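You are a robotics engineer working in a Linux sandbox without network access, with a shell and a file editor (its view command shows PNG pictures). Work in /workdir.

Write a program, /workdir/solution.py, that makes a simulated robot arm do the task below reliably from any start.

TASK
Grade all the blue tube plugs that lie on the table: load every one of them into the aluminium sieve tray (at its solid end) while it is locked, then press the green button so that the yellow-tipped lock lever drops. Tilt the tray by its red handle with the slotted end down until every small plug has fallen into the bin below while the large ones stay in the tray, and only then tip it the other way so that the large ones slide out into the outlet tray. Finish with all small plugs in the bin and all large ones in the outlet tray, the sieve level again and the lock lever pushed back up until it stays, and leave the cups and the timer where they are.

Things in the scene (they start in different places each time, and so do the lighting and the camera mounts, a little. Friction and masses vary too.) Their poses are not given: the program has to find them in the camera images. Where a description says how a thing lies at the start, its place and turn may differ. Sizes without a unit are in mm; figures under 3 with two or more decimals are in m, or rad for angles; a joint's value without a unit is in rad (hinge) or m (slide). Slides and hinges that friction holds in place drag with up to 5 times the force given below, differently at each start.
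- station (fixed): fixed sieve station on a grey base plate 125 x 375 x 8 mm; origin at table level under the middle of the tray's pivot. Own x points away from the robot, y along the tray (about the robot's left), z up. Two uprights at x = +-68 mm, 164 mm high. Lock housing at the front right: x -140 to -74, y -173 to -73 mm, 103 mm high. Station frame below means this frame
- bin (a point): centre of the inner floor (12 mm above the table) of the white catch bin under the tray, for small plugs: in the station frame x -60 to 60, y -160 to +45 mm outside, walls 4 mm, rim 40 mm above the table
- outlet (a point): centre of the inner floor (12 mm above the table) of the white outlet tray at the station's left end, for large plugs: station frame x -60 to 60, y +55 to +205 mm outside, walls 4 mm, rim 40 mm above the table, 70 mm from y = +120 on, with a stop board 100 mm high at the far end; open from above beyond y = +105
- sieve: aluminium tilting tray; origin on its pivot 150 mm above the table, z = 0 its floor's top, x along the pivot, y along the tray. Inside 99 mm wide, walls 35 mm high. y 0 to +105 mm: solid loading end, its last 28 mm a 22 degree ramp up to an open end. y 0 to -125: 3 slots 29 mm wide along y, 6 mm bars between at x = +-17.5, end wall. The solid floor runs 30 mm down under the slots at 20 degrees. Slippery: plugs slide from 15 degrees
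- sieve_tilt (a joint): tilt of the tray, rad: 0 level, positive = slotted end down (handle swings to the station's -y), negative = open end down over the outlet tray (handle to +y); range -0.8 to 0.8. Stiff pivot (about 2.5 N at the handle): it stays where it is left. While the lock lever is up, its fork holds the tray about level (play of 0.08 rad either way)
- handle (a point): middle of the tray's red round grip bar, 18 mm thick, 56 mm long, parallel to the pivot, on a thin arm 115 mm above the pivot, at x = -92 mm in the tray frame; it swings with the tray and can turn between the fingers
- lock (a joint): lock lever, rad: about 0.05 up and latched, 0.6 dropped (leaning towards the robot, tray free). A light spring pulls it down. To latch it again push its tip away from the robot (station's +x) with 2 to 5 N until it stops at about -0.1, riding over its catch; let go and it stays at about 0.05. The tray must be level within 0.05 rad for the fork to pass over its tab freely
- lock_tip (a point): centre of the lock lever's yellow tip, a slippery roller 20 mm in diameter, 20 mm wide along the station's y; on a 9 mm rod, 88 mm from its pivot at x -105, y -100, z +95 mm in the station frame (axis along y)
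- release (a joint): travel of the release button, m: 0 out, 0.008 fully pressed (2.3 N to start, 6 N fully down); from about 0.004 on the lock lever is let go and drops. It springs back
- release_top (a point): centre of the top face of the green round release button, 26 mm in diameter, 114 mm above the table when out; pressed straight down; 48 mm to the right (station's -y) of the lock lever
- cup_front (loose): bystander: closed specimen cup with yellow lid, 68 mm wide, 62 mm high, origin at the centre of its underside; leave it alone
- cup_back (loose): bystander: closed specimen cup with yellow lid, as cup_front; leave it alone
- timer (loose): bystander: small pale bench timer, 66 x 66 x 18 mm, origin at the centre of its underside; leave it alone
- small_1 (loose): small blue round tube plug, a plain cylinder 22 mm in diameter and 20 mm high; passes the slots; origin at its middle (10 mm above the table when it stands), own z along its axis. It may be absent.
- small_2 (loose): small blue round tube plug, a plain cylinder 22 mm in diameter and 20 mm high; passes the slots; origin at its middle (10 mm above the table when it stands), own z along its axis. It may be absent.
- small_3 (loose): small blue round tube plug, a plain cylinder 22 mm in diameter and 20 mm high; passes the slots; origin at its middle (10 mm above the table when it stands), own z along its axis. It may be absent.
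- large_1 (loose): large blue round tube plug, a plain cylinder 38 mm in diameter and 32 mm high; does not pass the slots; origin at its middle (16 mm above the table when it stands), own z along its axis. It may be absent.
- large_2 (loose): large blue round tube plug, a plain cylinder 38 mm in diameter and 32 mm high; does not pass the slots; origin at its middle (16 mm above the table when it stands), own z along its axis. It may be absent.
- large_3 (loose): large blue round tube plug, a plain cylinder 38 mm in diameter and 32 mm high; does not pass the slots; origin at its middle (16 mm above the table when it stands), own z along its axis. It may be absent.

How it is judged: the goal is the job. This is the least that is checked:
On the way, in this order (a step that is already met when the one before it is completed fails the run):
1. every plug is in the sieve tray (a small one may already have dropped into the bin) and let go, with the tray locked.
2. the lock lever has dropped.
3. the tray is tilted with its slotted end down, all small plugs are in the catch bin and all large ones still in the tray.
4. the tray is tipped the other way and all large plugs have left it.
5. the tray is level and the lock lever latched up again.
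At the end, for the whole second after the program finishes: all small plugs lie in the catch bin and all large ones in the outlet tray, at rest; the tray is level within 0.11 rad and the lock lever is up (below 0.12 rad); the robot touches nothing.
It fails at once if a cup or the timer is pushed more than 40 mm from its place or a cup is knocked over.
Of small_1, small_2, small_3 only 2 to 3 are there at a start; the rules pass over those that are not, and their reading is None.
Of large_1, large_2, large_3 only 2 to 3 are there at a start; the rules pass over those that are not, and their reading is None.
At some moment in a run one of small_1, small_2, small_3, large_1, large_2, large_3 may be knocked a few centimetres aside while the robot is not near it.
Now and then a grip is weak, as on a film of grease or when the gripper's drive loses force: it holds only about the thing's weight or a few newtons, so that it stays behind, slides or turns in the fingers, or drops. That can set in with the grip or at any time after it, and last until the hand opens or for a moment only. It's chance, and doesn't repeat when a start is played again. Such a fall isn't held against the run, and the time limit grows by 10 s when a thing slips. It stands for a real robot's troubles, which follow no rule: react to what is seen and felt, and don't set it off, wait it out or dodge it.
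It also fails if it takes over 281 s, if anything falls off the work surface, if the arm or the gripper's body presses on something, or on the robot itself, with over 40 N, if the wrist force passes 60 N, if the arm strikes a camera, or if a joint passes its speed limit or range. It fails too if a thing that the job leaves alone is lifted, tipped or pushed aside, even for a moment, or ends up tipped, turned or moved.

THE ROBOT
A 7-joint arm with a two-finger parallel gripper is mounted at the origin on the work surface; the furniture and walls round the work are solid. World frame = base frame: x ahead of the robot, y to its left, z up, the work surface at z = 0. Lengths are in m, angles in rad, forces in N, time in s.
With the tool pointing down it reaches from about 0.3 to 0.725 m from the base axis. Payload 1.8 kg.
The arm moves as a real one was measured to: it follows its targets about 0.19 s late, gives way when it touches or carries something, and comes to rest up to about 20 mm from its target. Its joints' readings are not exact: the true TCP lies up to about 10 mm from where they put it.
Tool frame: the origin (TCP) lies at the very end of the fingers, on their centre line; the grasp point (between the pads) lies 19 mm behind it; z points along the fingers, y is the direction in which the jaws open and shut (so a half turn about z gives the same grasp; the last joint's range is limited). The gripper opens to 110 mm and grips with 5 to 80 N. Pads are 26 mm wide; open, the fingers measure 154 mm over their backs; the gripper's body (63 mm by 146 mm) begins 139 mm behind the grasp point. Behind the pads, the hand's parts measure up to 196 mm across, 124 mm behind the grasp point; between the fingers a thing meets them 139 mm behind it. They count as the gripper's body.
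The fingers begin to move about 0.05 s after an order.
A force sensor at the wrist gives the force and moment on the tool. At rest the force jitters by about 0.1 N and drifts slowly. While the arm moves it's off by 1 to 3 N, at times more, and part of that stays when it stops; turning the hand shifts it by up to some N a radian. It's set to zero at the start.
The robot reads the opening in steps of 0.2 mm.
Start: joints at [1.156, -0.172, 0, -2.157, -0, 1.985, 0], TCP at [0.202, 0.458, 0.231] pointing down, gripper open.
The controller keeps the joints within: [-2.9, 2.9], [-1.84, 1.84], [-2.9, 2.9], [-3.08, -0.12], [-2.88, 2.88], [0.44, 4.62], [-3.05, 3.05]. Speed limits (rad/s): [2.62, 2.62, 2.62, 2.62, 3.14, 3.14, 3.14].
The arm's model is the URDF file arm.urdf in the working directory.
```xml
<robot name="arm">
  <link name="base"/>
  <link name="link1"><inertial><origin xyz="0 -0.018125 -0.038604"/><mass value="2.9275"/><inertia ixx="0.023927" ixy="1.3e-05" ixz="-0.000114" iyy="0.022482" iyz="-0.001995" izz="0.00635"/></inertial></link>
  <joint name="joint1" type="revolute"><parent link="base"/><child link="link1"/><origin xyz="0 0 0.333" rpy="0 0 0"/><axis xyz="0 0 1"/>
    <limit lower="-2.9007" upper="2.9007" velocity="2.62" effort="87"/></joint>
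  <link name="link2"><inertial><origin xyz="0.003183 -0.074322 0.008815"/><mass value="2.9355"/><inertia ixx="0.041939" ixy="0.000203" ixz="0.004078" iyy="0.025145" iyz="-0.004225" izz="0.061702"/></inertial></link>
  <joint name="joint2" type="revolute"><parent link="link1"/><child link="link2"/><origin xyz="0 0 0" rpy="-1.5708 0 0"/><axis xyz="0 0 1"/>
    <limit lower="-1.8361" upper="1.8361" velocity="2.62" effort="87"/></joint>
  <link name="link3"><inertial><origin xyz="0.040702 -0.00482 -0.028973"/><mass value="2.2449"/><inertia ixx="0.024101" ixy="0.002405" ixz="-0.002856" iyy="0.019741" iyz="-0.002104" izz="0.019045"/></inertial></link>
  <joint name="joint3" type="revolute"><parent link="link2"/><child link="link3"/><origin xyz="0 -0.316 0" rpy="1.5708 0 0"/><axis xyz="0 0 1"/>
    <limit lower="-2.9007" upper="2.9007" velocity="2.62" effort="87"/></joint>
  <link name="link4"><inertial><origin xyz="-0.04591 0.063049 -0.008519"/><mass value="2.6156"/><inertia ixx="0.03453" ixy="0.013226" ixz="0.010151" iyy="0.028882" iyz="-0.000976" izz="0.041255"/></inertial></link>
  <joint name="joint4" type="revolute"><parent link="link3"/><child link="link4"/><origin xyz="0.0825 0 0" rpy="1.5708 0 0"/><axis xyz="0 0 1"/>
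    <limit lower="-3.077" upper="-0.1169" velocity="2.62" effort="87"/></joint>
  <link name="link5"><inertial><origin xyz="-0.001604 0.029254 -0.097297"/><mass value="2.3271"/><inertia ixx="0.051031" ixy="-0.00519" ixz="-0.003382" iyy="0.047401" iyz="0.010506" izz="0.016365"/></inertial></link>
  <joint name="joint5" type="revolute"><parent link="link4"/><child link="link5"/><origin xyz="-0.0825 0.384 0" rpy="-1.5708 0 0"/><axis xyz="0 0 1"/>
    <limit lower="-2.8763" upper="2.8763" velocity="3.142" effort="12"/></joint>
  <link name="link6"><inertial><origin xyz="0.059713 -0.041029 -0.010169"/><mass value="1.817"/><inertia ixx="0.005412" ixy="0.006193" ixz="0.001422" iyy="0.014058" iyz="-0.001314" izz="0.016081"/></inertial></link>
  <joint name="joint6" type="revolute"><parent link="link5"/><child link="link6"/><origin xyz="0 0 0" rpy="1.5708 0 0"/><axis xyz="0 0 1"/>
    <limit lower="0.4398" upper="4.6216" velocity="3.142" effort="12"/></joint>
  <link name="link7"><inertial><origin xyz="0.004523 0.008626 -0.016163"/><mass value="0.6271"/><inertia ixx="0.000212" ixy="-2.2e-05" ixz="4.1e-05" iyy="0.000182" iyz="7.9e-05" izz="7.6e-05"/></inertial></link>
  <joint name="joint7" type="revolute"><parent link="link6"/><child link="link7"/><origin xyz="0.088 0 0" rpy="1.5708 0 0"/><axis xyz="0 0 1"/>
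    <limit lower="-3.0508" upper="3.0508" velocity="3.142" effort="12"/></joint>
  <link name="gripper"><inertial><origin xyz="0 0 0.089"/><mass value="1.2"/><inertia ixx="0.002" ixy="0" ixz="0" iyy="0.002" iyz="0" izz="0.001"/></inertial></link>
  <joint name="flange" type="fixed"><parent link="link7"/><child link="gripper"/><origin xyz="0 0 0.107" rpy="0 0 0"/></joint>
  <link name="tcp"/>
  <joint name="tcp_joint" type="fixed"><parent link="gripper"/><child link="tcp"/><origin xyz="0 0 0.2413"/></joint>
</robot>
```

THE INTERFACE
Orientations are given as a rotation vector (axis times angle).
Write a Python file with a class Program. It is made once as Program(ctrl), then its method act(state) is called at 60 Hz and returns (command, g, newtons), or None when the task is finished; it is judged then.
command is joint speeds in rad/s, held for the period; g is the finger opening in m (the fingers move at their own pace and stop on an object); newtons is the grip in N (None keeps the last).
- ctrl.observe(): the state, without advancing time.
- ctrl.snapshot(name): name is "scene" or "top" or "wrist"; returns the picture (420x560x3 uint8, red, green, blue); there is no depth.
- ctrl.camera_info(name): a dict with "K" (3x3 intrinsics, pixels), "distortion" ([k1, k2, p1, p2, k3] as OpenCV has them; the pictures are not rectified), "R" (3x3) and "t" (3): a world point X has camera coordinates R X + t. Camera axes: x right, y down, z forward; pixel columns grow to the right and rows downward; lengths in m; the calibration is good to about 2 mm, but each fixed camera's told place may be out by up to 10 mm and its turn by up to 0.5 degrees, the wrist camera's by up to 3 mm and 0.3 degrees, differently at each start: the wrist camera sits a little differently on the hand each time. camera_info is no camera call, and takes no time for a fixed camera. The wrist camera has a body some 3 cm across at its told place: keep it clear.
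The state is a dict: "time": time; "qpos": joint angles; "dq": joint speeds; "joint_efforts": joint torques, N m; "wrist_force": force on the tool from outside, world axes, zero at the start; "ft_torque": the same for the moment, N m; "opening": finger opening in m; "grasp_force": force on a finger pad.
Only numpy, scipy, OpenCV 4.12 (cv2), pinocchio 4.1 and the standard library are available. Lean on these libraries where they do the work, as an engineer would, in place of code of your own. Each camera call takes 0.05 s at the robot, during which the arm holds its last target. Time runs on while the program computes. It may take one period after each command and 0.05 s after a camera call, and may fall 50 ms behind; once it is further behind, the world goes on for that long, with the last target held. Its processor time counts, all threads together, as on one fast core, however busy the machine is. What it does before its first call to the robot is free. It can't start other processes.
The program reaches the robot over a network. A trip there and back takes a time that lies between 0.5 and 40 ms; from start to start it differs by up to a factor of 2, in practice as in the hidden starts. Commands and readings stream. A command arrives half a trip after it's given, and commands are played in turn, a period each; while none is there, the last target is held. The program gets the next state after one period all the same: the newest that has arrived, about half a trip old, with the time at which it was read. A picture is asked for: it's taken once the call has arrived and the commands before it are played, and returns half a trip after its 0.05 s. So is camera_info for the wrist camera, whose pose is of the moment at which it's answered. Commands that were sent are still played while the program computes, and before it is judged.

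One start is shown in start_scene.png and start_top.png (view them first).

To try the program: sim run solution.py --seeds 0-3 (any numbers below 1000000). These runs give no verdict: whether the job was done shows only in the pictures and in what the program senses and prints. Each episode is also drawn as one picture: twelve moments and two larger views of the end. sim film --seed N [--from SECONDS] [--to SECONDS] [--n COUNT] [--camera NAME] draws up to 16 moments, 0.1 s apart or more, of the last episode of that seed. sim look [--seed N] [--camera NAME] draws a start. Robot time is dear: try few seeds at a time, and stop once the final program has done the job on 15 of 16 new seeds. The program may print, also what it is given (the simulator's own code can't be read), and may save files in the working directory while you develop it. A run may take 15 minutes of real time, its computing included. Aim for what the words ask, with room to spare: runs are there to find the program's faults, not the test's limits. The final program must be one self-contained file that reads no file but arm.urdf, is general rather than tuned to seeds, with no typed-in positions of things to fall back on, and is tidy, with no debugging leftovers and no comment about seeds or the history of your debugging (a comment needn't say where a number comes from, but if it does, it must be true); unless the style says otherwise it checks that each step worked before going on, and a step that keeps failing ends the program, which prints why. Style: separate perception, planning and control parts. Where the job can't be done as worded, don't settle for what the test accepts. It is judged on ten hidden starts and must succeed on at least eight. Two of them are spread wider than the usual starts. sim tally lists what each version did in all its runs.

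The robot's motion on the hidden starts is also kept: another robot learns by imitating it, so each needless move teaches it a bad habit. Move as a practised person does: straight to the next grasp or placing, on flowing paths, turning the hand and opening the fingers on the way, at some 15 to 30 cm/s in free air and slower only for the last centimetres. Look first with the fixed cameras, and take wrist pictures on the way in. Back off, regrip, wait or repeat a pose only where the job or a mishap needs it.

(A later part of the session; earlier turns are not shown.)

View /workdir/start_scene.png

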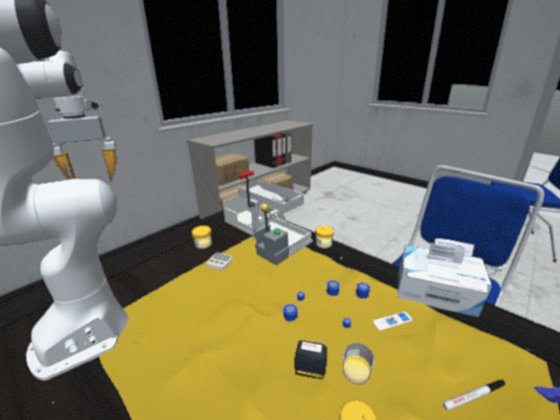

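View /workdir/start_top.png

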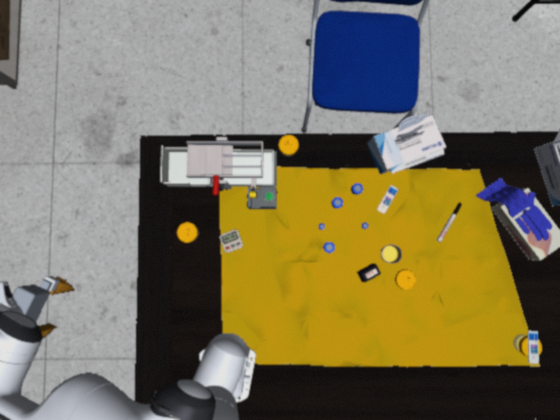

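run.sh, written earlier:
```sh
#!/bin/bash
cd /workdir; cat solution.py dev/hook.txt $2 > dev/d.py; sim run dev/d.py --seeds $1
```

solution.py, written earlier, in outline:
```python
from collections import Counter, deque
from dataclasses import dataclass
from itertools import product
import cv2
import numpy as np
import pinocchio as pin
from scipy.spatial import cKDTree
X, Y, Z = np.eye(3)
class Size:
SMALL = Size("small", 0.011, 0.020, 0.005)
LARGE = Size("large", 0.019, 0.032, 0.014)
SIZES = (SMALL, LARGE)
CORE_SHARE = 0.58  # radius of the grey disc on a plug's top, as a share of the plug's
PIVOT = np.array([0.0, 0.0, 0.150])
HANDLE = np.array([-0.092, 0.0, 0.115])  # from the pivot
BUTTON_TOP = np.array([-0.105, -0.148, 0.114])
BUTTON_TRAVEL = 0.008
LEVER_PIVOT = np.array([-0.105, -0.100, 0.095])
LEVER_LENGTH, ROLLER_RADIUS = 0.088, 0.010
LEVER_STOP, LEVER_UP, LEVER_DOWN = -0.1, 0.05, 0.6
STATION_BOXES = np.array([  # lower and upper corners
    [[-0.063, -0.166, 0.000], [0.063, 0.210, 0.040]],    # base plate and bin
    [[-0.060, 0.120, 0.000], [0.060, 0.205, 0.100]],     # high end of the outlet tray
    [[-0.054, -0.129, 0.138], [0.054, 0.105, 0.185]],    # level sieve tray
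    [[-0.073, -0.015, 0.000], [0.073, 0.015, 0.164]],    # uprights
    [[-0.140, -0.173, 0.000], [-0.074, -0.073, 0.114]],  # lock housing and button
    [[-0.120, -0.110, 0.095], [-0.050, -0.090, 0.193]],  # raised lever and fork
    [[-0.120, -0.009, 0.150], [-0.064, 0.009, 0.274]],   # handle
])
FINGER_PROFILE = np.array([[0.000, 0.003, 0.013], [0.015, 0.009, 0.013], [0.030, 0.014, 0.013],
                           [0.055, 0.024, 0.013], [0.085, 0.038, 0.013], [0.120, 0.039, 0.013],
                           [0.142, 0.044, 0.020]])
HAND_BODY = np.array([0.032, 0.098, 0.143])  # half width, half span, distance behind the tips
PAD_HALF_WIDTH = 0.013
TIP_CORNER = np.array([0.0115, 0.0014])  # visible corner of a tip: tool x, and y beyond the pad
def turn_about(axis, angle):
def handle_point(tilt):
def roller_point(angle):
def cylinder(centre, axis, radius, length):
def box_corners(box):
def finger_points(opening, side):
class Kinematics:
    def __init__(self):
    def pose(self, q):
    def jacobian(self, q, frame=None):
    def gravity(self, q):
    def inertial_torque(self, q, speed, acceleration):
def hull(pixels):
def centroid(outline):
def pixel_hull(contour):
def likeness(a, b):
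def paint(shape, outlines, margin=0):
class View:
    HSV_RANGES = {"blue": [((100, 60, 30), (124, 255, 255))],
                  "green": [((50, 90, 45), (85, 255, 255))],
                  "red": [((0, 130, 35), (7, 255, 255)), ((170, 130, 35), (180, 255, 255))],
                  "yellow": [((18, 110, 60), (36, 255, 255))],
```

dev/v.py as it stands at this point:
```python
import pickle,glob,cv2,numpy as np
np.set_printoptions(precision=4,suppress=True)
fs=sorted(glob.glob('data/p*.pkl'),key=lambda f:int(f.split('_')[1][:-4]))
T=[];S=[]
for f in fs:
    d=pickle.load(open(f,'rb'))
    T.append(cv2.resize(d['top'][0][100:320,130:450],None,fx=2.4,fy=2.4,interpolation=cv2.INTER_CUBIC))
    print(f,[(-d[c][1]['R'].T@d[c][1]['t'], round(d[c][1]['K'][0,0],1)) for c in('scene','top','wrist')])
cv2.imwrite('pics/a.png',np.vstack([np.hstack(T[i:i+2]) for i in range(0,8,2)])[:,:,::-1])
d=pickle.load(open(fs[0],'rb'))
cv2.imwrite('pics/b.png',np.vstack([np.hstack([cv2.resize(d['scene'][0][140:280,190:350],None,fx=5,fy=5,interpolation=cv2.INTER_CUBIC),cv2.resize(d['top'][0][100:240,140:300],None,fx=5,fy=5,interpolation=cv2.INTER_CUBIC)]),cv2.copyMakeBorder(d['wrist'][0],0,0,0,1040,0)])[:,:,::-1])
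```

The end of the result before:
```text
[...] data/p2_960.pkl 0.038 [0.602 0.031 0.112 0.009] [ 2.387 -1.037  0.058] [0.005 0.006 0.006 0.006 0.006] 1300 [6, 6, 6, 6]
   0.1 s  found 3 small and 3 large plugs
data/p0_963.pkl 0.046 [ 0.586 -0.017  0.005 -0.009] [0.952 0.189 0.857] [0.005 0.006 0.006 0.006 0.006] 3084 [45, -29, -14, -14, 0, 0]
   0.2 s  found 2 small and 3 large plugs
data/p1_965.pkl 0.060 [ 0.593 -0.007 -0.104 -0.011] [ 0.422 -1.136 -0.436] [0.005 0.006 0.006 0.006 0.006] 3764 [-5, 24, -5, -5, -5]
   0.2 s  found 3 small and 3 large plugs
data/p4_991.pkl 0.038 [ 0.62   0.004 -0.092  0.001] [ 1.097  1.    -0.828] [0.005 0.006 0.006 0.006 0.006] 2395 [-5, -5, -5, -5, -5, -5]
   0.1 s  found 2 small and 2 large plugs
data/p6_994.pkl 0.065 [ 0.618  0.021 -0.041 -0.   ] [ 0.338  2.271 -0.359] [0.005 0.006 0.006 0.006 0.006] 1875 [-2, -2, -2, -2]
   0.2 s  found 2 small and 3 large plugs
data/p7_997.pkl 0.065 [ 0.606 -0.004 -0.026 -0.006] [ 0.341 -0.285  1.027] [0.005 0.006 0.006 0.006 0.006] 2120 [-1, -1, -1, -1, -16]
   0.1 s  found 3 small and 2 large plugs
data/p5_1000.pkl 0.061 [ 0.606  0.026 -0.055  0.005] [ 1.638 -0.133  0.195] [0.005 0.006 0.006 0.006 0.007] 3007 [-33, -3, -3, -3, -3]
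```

```bash
cd /workdir; dev/run.sh 0
```

```text
seed 0: ran (53.84 s, 0.17 s of it while the program computed)
  peaks (forces smoothed over 0.04 s; joint_speed as a share of its limit): {'wrist_N': 28.62, 'joint_speed': 0.43}
  printed:
       0.2 s  found 2 small and 3 large plugs
    pid 1343
       8.6 s  loaded a large plug
      15.8 s  loaded a large plug
      22.8 s  loaded a small plug
      29.6 s  loaded a small plug
      33.5 s  missed the small plug
      35.8 s  missed the small plug
      38.0 s  missed the small plug
      40.3 s  missed the small plug
      42.6 s  missed the small plug
      44.8 s  missed the small plug
      47.1 s  missed the small plug
      49.4 s  missed the small plug
      51.6 s  missed the small plug
      52.4 s  giving up: plugs keep being missed or dropped
seed 0 drawn, picture: /workdir/pics/film_11_0.png
1 run
```

View /workdir/pics/film_11_0.png

```bash
cd /workdir; cat > dev/lib.py <<'E'
import sys;sys.path.insert(0,'.')
from solution import *
import pickle,glob
np.set_printoptions(precision=1,suppress=True,linewidth=170)
def load(pid): return pickle.load(open('data/r_%s.pkl'%pid,'rb'))
KIN=Kinematics()
def world(L,p,final=False):
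    w=World(KIN,{k:p['info'] for k in('top','scene','wrist')},np.zeros(7));w.mounts={k:pin.SE3(v) for k,v in L['mounts'].items()}
    w.x=p['x'].copy();w.P=p['P'].copy();w.x[29]=0
    w.plugs=[Plug(SMALL if n=='small' else LARGE,a,s) for n,a,s in p['plugs']]
    return w,w.aim(View(p['name'],p['image'],p['info'],p['q'],p['speed'],p['opening']))
def sheet(ims,n,fn):
    ims=ims+[ims[0]*0]*(-len(ims)%n);cv2.imwrite(fn,np.vstack([np.hstack(ims[i:i+n]) for i in range(0,len(ims),n)])[:,:,::-1])
E
cat > dev/show.py <<'E'
from lib import *
L=load(sys.argv[1]);a,b=map(float,sys.argv[2:4]);ims=[]
for p in L['pics']:
    if a<=p['t']<=b:
        w,v=world(L,p);im=p['image'].copy()
        pl=lambda pts,c:cv2.polylines(im,[np.round(v.outline(pts)*16).astype(np.int32)],True,c,1,cv2.LINE_AA,4)
        if len(sys.argv)<5:
          for q in w.plugs: pl(cylinder(w.position(q,resting_height(q.size,q.axis)),q.axis,q.size.radius,q.size.height),(255,0,255))
          for c in('red','green'):pl(w.from_station(w._landmark(c)),(0,255,255))
          pl(w.from_tray([[x,y,.035] for x in(-.0495,.0495) for y in(-.125,.105)],w.tilt),(255,0,0))
        cv2.putText(im,'%.1f'%p['t'],(5,20),0,.7,(255,80,80),2);ims.append(im)
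sheet(ims,3,'pics/a.png');print(len(ims))
E
cat > dev/tr.py <<'E'
from lib import *
L=load(sys.argv[1]);a,b=map(float,sys.argv[2:4]);n=int(sys.argv[4])
for l in L['log'][::n]:
    s=l['st']
    if a<=s['time']<=b:print('%.2f'%s['time'],'stn',l['stn']*1e3,'err',(l['tip']-l['ref'][:3])*1e3,'yaw %.2f'%l['ref'][3],'F',s['wrist_force'],'op %.1f gf %.0f drag %.1f'%(s['opening']*1e3,s['grasp_force'],l['drag']))
E
python3 dev/tr.py 1343 1.5 10 8;python3 dev/tr.py 1343 31 34.5 8;python3 dev/show.py 1343 1 2.9 >/dev/null; python3 dev/show.py 1343 27 35.5
```

View /workdir/pics/a.png

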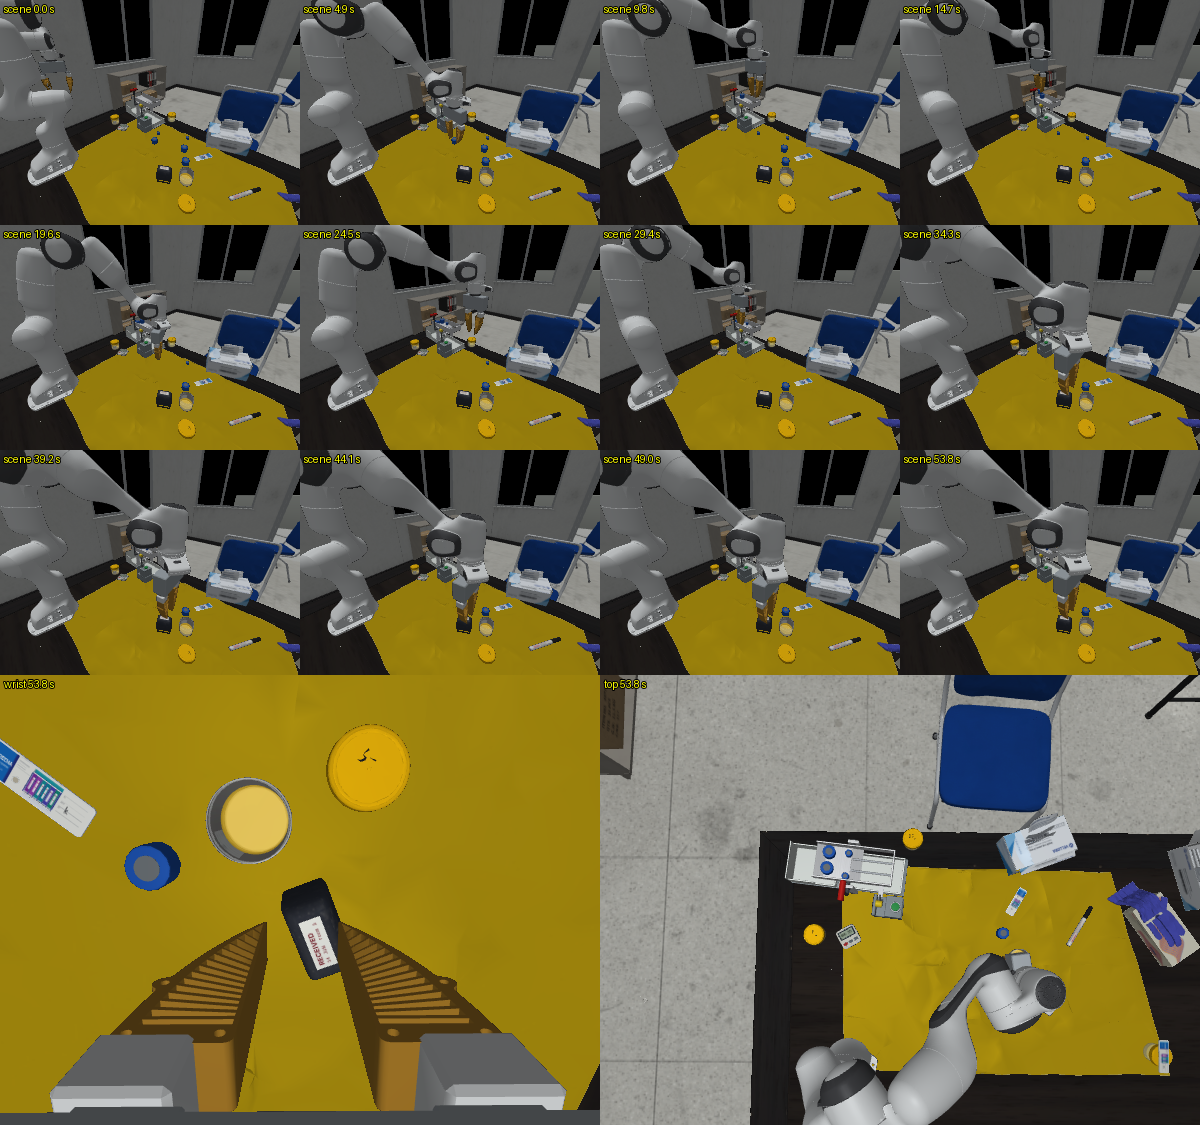

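```text
1.62 stn [-249.4  176.   275.5] err [ 0.1 -1.   0.9] yaw 0.42 F [0.4 0.5 0.8] op 110.4 gf 0 drag 0.0
1.76 stn [-223.6  149.4  280.5] err [ 0.8 -0.6  0.6] yaw 0.34 F [ 0.2  0.2 -0.6] op 110.4 gf 0 drag 0.0
1.89 stn [-197.9  122.5  285.4] err [ 1.3 -0.5  0. ] yaw 0.25 F [ 1.3 -0.2  0. ] op 110.4 gf 0 drag 0.0
2.08 stn [-167.2   87.   292. ] err [ 1.1 -0.4 -0.8] yaw 0.14 F [ 1.2 -1.6  0.2] op 110.4 gf 0 drag 0.0
2.21 stn [-143.2   61.6  296.7] err [ 0.2  1.2 -1.5] yaw 0.05 F [-0.7 -0.4 -0.1] op 110.4 gf 0 drag 0.0
2.39 stn [-106.4   26.2  304.9] err [ 0.5 -0.6 -0.6] yaw -0.06 F [ 1.1 -2.4  0.1] op 110.4 gf 0 drag 0.0
2.52 stn [-89.7   4.6 306.8] err [-0.2 -1.1 -0.9] yaw -0.11 F [ 1.4 -0.9  1. ] op 110.4 gf 0 drag 0.0
2.66 stn [-82.9 -17.5 300.1] err [-2.8 -0.2 -0.6] yaw -0.13 F [0.1 0.7 0.2] op 110.4 gf 0 drag 0.0
2.79 stn [-71.2 -48.  288.1] err [-0.4  0.4  1. ] yaw -0.13 F [ 1.1 -0.3 -0.4] op 110.4 gf 0 drag 0.0
2.98 stn [-54.8 -94.2 267.3] err [-0.5  0.7 -0.2] yaw -0.13 F [ 0.5  0.  -0.1] op 110.4 gf 0 drag 0.0
3.11 stn [ -44.5 -125.7  253.6] err [-0.4  2.1  0.4] yaw -0.13 F [ 1.2  0.3 -0.2] op 110.4 gf 0 drag 0.0
3.24 stn [ -34.6 -157.4  240.2] err [-0.1  2.7  1.2] yaw -0.13 F [ 2.1 -1.4  0.2] op 73.5 gf 0 drag 0.0
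3.38 stn [ -36.7 -186.2  226.9] err [-0.2  1.8  1.7] yaw -0.13 F [ 2.1 -1.9  0.1] op 62.6 gf 0 drag 0.0
3.56 stn [ -66.9 -219.2  204.5] err [-0.   0.2 -1.3] yaw -0.13 F [ 1.4 -1.6 -0.7] op 62.1 gf 0 drag 0.0
3.69 stn [ -94.8 -239.7  189.5] err [-0.6  0.9 -1.9] yaw -0.13 F [ 0.6 -1.1 -0.1] op 62.1 gf 0 drag 0.0
3.83 stn [-121.8 -259.4  175.7] err [-0.5  1.5 -1.2] yaw -0.13 F [ 0.5 -1.2  0.4] op 62.1 gf 0 drag 0.0
3.96 stn [-141.  -273.7  158.6] err [-0.3  1.5 -0.6] yaw -0.14 F [-0.8 -1.5  0.4] op 62.1 gf 0 drag 0.0
4.09 stn [-146.7 -277.6  134.5] err [-0.8  1.6  0.8] yaw -0.14 F [ 0.  -1.1  0.7] op 62.1 gf 0 drag 0.0
4.28 stn [-146.8 -278.6   93. ] err [-0.4  1.4  1.3] yaw -0.14 F [ 0.4 -0.5 -0.2] op 62.1 gf 0 drag 0.0
4.42 stn [-145.8 -279.1   65.1] err [0.6 0.8 2.1] yaw -0.14 F [-0.  -0.4 -0.6] op 62.1 gf 0 drag 0.0
4.55 stn [-145.8 -279.2   42.9] err [0.6 0.8 1.7] yaw -0.14 F [ 1.  -0.1 -1.8] op 62.1 gf 0 drag 0.0
4.68 stn [-146.  -279.2   31.5] err [0.4 0.9 1. ] yaw -0.14 F [ 0.3 -1.2 -0.1] op 62.1 gf 0 drag 0.0
4.82 stn [-146.1 -279.3   23.7] err [0.3 0.7 0.5] yaw -0.14 F [ 0.6 -0.7 -0.4] op 62.1 gf 0 drag 0.0
4.95 stn [-146.2 -279.6   17.2] err [0.2 0.5 0.4] yaw -0.14 F [ 0.7 -0.5 -0.6] op 62.1 gf 0 drag 0.0
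5.08 stn [-146.2 -279.8   14.6] err [0.1 0.2 0.3] yaw -0.14 F [ 0.6 -0.7 -0.4] op 57.2 gf 0 drag 0.0
5.22 stn [-146.2 -279.9   14.3] err [0.1 0.1 0.3] yaw -0.14 F [ 0.5 -0.6  0.6] op 35.3 gf 20 drag 0.0
5.35 stn [-146.2 -279.9   14.4] err [ 0.1  0.1 -0.2] yaw -0.14 F [ 0.5 -0.5 -0.7] op 35.3 gf 20 drag 0.0
5.48 stn [-145.7 -280.3   21.4] err [ 0.5 -0.3 -2.6] yaw -0.14 F [ 0.5 -1.  -2.5] op 35.3 gf 20 drag 0.0
5.62 stn [-146.7 -279.9   45. ] err [-0.3  0.2 -3.2] yaw -0.14 F [ 0.1 -0.2 -1. ] op 35.3 gf 20 drag 0.0
5.75 stn [-145.7 -280.4   75.8] err [ 0.6 -0.4 -1.7] yaw -0.14 F [ 0.8 -1.1 -0.1] op 35.3 gf 20 drag 0.0
5.88 stn [-145.1 -280.7  106.3] err [ 1.1 -0.8 -0.5] yaw -0.14 F [ 0.7 -1.3  0.4] op 35.3 gf 20 drag 0.0
6.02 stn [-144.9 -280.5  135.7] err [ 1.  -0.9 -0.2] yaw -0.14 F [-0.  -0.6  0.3] op 35.3 gf 20 drag 0.0
6.15 stn [-138.5 -276.1  160.5] err [ 0.3 -1.9 -0.5] yaw -0.14 F [-1.7 -1.8  0.9] op 35.3 gf 20 drag 0.0
6.28 stn [-118.2 -258.5  179.1] err [ 0.2 -1.   0.5] yaw -0.14 F [-1.2 -1.1  0.2] op 35.3 gf 20 drag 0.0
6.42 stn [ -91.  -235.9  194.5] err [ 1.  -0.1  1.2] yaw -0.14 F [-0.4 -0.3 -0.8] op 35.3 gf 20 drag 0.0
6.55 stn [ -63.8 -214.   208.6] err [1.6 0.2 0.6] yaw -0.14 F [-0.2 -1.4 -0.6] op 35.3 gf 20 drag 0.0
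6.68 stn [ -39.6 -191.8  220.8] err [ 1.5  0.1 -0.3] yaw -0.14 F [ 2.6 -1.6  0.7] op 35.3 gf 20 drag 0.0
6.82 stn [ -25.  -163.7  226.4] err [ 0.9  0.2 -0.9] yaw -0.13 F [ 1.4 -1.9 -0.1] op 35.3 gf 20 drag 0.0
7.00 stn [ -13.9 -114.3  226.7] err [ 0.6  0.9 -1.3] yaw -0.13 F [ 0.5 -0.5 -0.2] op 35.3 gf 20 drag 0.0
7.13 stn [ -6.7 -78.6 226.7] err [ 0.1  0.  -1.3] yaw -0.13 F [ 0.1 -0.4  0.3] op 35.3 gf 20 drag 0.0
7.27 stn [  1.1 -42.2 227.1] err [ 0.2 -0.1 -0.9] yaw -0.13 F [ 0.1 -0.1 -0.6] op 35.3 gf 20 drag 0.0
7.40 stn [  8.9  -5.5 227.4] err [ 0.4  0.  -0.6] yaw -0.13 F [ 0.4 -0.3  0.4] op 35.3 gf 20 drag 0.0
7.53 stn [ 16.5  30.8 227.5] err [ 0.5 -0.1 -0.5] yaw -0.13 F [ 0.9  0.5 -0.4] op 35.3 gf 20 drag 0.0
7.67 stn [ 22.2  59.3 224.4] err [ 0.1 -0.6 -0.7] yaw -0.13 F [1.3 1.7 0.2] op 35.3 gf 20 drag 0.0
7.80 stn [ 22.1  69.2 212.7] err [-2.2 -0.9 -0.2] yaw -0.13 F [1.  0.7 0.2] op 35.3 gf 20 drag 0.0
7.93 stn [ 23.6  70.  196.8] err [-0.6 -0.9  0.3] yaw -0.13 F [ 0.6  0.2 -0.7] op 35.3 gf 20 drag 0.0
8.07 stn [ 23.2  70.  185. ] err [-0.9 -0.9 -0.3] yaw -0.13 F [ 0.3 -0.2 -0.9] op 35.3 gf 20 drag 0.0
8.20 stn [ 23.   70.  177.3] err [-1.1 -0.8 -0.6] yaw -0.13 F [ 0.3 -0.5 -0.5] op 35.3 gf 20 drag 0.0
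8.33 stn [ 23.2  70.2 171.8] err [-0.9 -0.7 -0.3] yaw -0.13 F [ 0.6 -1.1 -0.6] op 35.3 gf 20 drag 0.0
8.47 stn [ 23.4  70.5 170.1] err [-0.6 -0.4  0. ] yaw -0.13 F [ 0.5 -0.7 -0.5] op 36.9 gf 2 drag 0.0
8.60 stn [ 23.6  70.7 170.2] err [-0.4 -0.3  0.2] yaw -0.13 F [ 0.5 -0.7 -0.1] op 42.7 gf 0 drag 0.0
8.73 stn [ 23.8  70.8 170.4] err [-0.2 -0.2 -0.3] yaw -0.13 F [ 0.5 -0.6 -0.6] op 42.9 gf 0 drag 0.0
8.87 stn [ 26.2  71.4 178.1] err [ 2.3  0.1 -1.9] yaw -0.13 F [ 0.4 -0.7 -2.6] op 43.1 gf 0 drag 0.0
9.00 stn [ 26.7  71.3 201.6] err [ 2.9  0.6 -2. ] yaw -0.13 F [ 0.9 -0.4  0.8] op 43.1 gf 0 drag 0.0
9.13 stn [ 24.3  60.5 222.3] err [ 2.3  1.8 -0.8] yaw -0.13 F [1.1 1.6 1.7] op 43.1 gf 0 drag 0.0
9.27 stn [ 19.3  28.9 229. ] err [1.6 0.8 1.1] yaw -0.13 F [ 1.4 -0.2  0.5] op 43.1 gf 0 drag 0.0
9.40 stn [ 12.9  -9.6 229. ] err [ 0.2 -0.7  1. ] yaw -0.13 F [-0.3 -0.9  0.9] op 43.1 gf 0 drag 0.0
9.53 stn [  7.5 -47.  228.4] err [ 0.2 -1.1  0.4] yaw -0.13 F [ 0.9 -0.6 -0.4] op 43.1 gf 0 drag 0.0
9.72 stn [  0.2 -98.  228. ] err [ 0.1 -1.4 -0. ] yaw -0.13 F [-0.1 -1.1 -0.6] op 43.1 gf 0 drag 0.0
9.85 stn [  -4.9 -133.6  228. ] err [ 0.4 -0.1  0. ] yaw -0.13 F [ 0.4 -0.5  0.4] op 51.8 gf 0 drag 0.0
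9.98 stn [ -10.2 -169.3  226.9] err [0.4 0.2 0.2] yaw -0.13 F [-0.1 -0.2  0.1] op 61.4 gf 0 drag 0.0
31.00 stn [ -40.7 -192.5  223.9] err [-1.6  0.8  0.6] yaw -0.18 F [ 1.3 -0.4  1.3] op 46.0 gf 0 drag 0.0
31.13 stn [ -57.5 -222.2  212.6] err [ 0.1 -0.5 -1.1] yaw -0.29 F [ 1.1 -1.5  0.2] op 46.0 gf 0 drag 0.0
31.27 stn [ -79.3 -250.8  200.3] err [-0.4 -0.6 -2.3] yaw -0.40 F [ 0.6  0.2 -1.2] op 46.0 gf 0 drag 0.0
31.40 stn [-101.2 -279.   189.5] err [-0.7 -0.3 -2. ] yaw -0.52 F [-0.  -1.3  0.2] op 46.0 gf 0 drag 0.0
31.53 stn [-122.6 -307.2  179.3] err [-0.7 -0.  -1.1] yaw -0.64 F [ 1.1 -0.7  1. ] op 46.0 gf 0 drag 0.0
31.72 stn [-152.  -346.8  164.5] err [-1.1 -0.4 -0.6] yaw -0.80 F [-0.2 -1.1 -0.7] op 46.0 gf 0 drag 0.0
31.85 stn [-173.9 -373.9  154.7] err [-1.4  1.   0.7] yaw -0.92 F [ 0.1  0.2 -0.1] op 46.0 gf 0 drag 0.0
31.98 stn [-195.  -402.2  144.4] err [-0.9  1.3  1.5] yaw -1.04 F [ 0.1 -0.9  0. ] op 46.0 gf 0 drag 0.0
32.12 stn [-216.1 -431.2  132.7] err [-0.4  0.8  0.9] yaw -1.16 F [ 0.2 -1.2  0.4] op 46.0 gf 0 drag 0.0
32.25 stn [-238.  -459.2  120. ] err [-0.8  1.3 -0.6] yaw -1.28 F [ 0.5 -1.  -1.2] op 46.0 gf 0 drag 0.0
32.38 stn [-256.9 -484.7  108.5] err [-0.3  1.5 -0.6] yaw -1.38 F [-0.9 -3.   0.4] op 46.0 gf 0 drag 0.0
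32.52 stn [-265.6 -497.9   94.5] err [0.6 1.1 0.1] yaw -1.44 F [-1.2 -2.1  0.3] op 46.0 gf 0 drag 0.0
32.70 stn [-265.2 -501.4   71.4] err [ 1.9 -1.   2.1] yaw -1.44 F [-1.8  3.2 22.4] op 46.0 gf 14 drag 0.0
32.83 stn [-264.8 -501.9   71.1] err [ 2.4 -1.7 29.5] yaw -1.44 F [-2.9  4.1 22.4] op 46.0 gf 11 drag 0.0
32.97 stn [-264.8 -502.    70.5] err [ 2.4 -1.7 28.9] yaw -1.44 F [-3.1  4.4 23.5] op 46.0 gf 12 drag 0.0
33.10 stn [-264.9 -501.9   71.3] err [ 2.1 -1.4 26.8] yaw -1.44 F [-2.5  3.8 20.2] op 46.0 gf 10 drag 0.0
33.23 stn [-264.8 -501.9   72.3] err [ 1.2 -0.8 15.9] yaw -1.44 F [-1.8  2.7 15.7] op 46.0 gf 8 drag 0.0
33.37 stn [-265.2 -501.4   73. ] err [-0.1  0.4  3.7] yaw -1.44 F [-0.9  0.8 13.1] op 46.0 gf 6 drag 0.0
33.50 stn [-265.2 -501.4   73. ] err [-0.4  0.6 -0. ] yaw -1.44 F [-0.9  1.  12.9] op 46.0 gf 6 drag 0.0
33.63 stn [-265.2 -501.4   73.3] err [-0.3  0.5  0.2] yaw -1.44 F [-0.9  1.  11.3] op 46.0 gf 6 drag 0.0
33.77 stn [-265.1 -501.4   74.9] err [-0.3  0.5 -1.6] yaw -1.44 F [-0.3 -0.1  4.7] op 46.0 gf 3 drag 0.0
33.90 stn [-265.3 -501.1   79. ] err [ -0.4   0.9 -12.1] yaw -1.44 F [ 0.3 -1.6  0.4] op 46.0 gf 0 drag 0.0
34.03 stn [-265.6 -500.6   81.7] err [ -0.6   1.4 -21.6] yaw -1.44 F [ 0.1 -1.6  0.3] op 46.0 gf 0 drag 0.0
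34.17 stn [-264.8 -501.8   85.5] err [  0.3  -0.1 -19.5] yaw -1.44 F [-0.1 -1.5 -0.7] op 46.0 gf 0 drag 0.0
34.41 stn [-263.2 -503.9   97. ] err [ 1.7 -2.4 -8. ] yaw -1.44 F [ 0.1 -1.6  0.3] op 46.0 gf 0 drag 0.0
8
```

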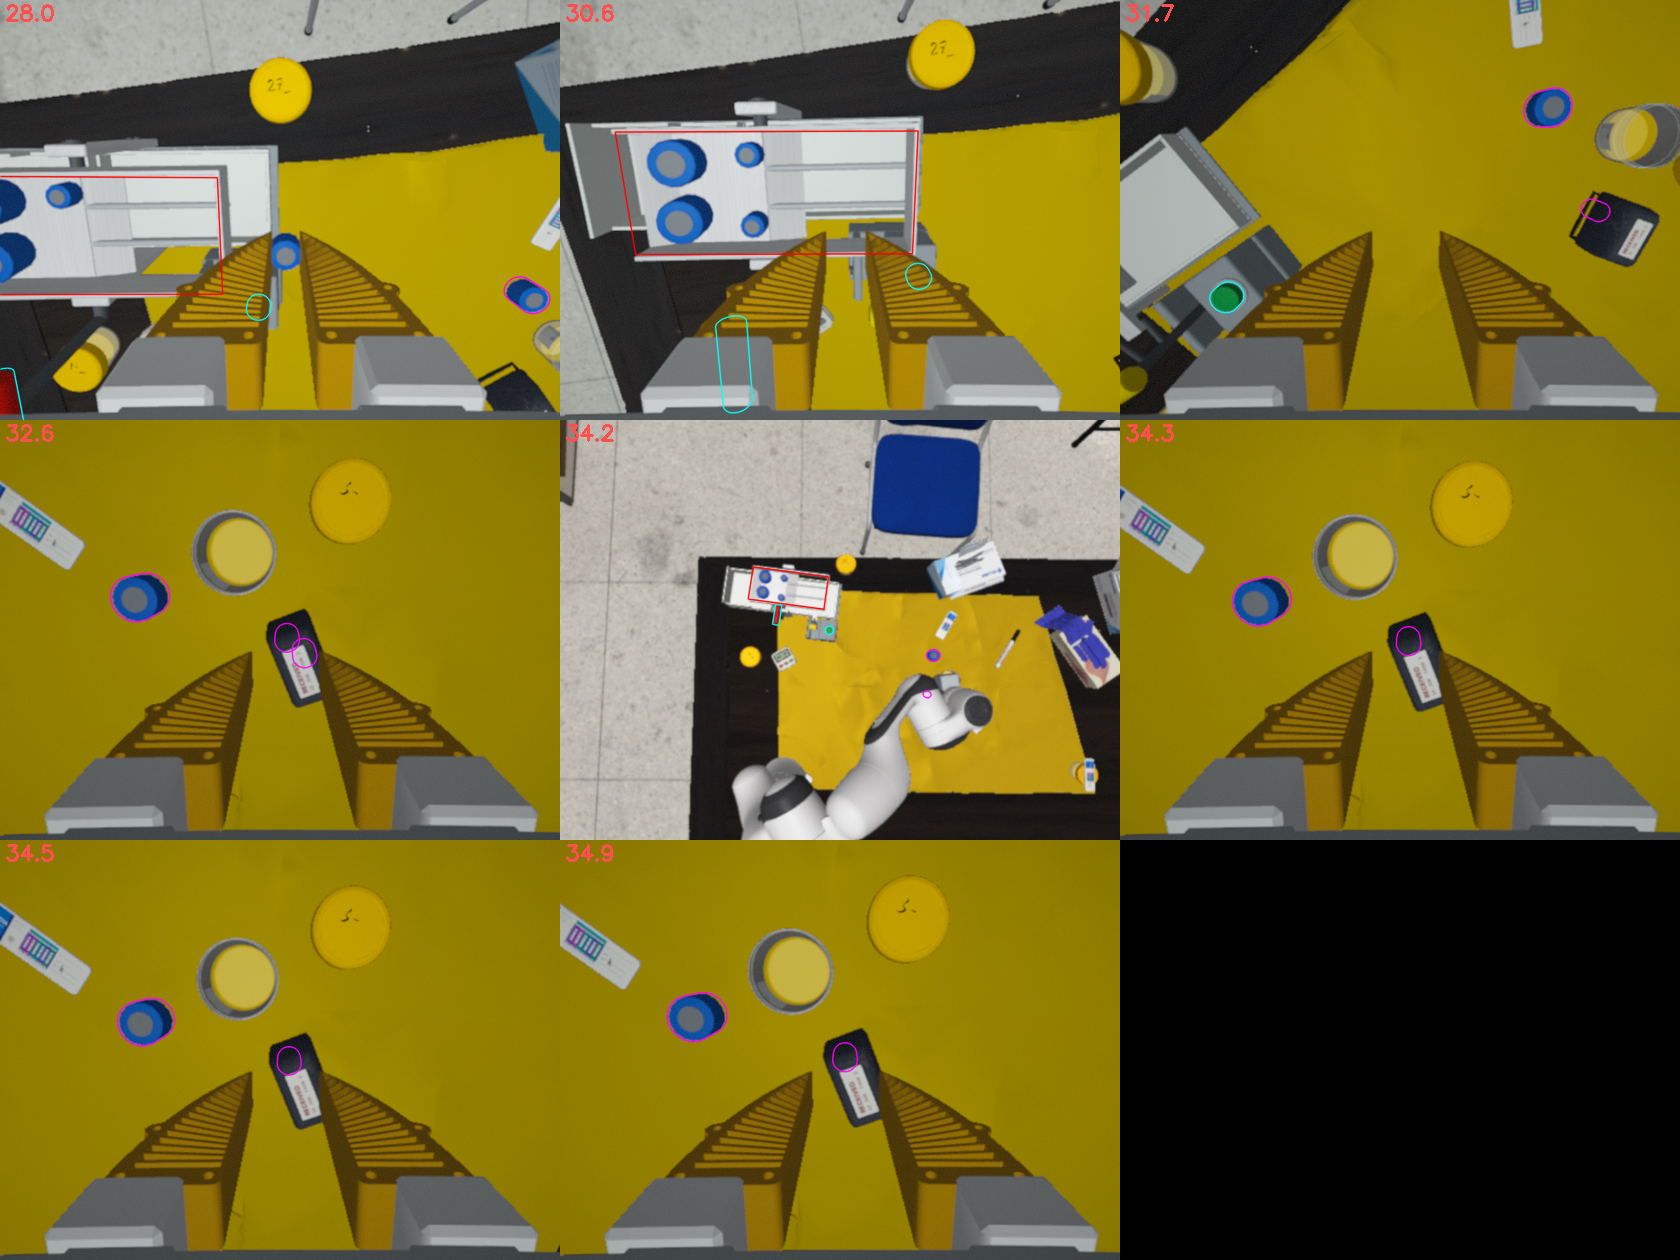

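```bash
cd /workdir; cat > dev/zoom.py <<'E'
from lib import *
L=load(sys.argv[1]);ims=[]
for t in map(float,sys.argv[2:]):
    p=min(L['pics'],key=lambda p:abs(p['t']-t)+(p['name']!='wrist'));w,v=world(L,p);z=3
    im=cv2.resize(p['image'],None,fx=z,fy=z,interpolation=cv2.INTER_CUBIC)
    def ln(pts,c,cl=False):cv2.polylines(im,[np.round(((v.project(pts)+.5)*z-.5)*16).astype(np.int32)],cl,c,1,cv2.LINE_AA,4)
    ln(w.from_tray([[-.0495,.105,.035],[-.0495,-.125,.035],[.0495,-.125,.035],[.0495,.105,.035]],w.tilt),(255,0,0))
    for x in(-.0175,.0175):ln(w.from_tray([[x,0,-.003],[x,-.125,-.003]],w.tilt),(255,0,0))
    for y in(0,.077):ln(w.from_tray([[-.0495,y,0],[.0495,y,0]],w.tilt),(255,0,0))
    for s in SIZES:
        for x,y,f,_ in PLACES[s]:ln(w.from_tray(cylinder(np.array([x,y,f+s.height]),Z,s.radius,0)[:20],w.tilt),(255,255,0),True)
    for c in('red','green'):cv2.polylines(im,[np.round(((v.outline(w.from_station(w._landmark(c)))+.5)*z-.5)*16).astype(np.int32)],True,(0,255,255),1,cv2.LINE_AA,4)
    ims.append(im[180:1000]);print(w.x[:7]*1e3,w.x[7:13]*1e3,w.x[25:29]*1e3)
sheet(ims,1,'pics/a.png')
E
python3 dev/zoom.py 1343 2.3 2.9 30.6
cat > /tmp/c.py <<'E'
sys=__import__('sys');sys.path.insert(0,'dev')
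from lib import *
L=load(1343);p=min(L['pics'],key=lambda p:abs(p['t']-34.5));im=p['image']
print(im[205:215:3,280:295:4].reshape(-1,3).tolist());print(im[182,115:180:3].tolist())
E
python3 /tmp/c.py
```

View /workdir/pics/a.png

```text
[ 2.4  1.8  2.  -3.6  2.5 -2.3  0.4] [ 0.6 -1.2  0.2  0.8  0.4  0.7] [ 617.6  -18.8 -128.7  -13.5]
[-0.9  3.4 -0.8 -4.5  4.6 -6.2  5. ] [ 0.7 -1.3  0.   0.2  0.3  1.2] [ 615.4  -20.6 -121.2   -9.9]
[-2.3  3.3  6.1 -3.1 10.9 -8.4 15.7] [ 0.2 -1.2 -0.1  1.1  2.8  3.1] [ 613.4  -17.7 -134.5   -4.4]
[[19, 24, 27], [20, 20, 26], [26, 26, 31], [15, 19, 29], [17, 23, 27], [18, 21, 22], [19, 26, 31], [18, 19, 24], [25, 24, 26], [20, 25, 26], [15, 23, 26], [23, 23, 28], [24, 27, 25], [17, 23, 29], [25, 25, 30], [28, 33, 35]]
[[147, 128, 0], [142, 124, 56], [6, 76, 158], [4, 76, 156], [58, 87, 142], [96, 103, 105], [96, 105, 108], [98, 105, 108], [98, 105, 110], [97, 104, 109], [98, 106, 110], [99, 108, 110], [95, 105, 117], [20, 85, 163], [24, 85, 163], [17, 83, 161], [6, 44, 93], [18, 38, 81], [8, 38, 81], [116, 100, 58], [157, 135, 0], [157, 136, 0]]
```

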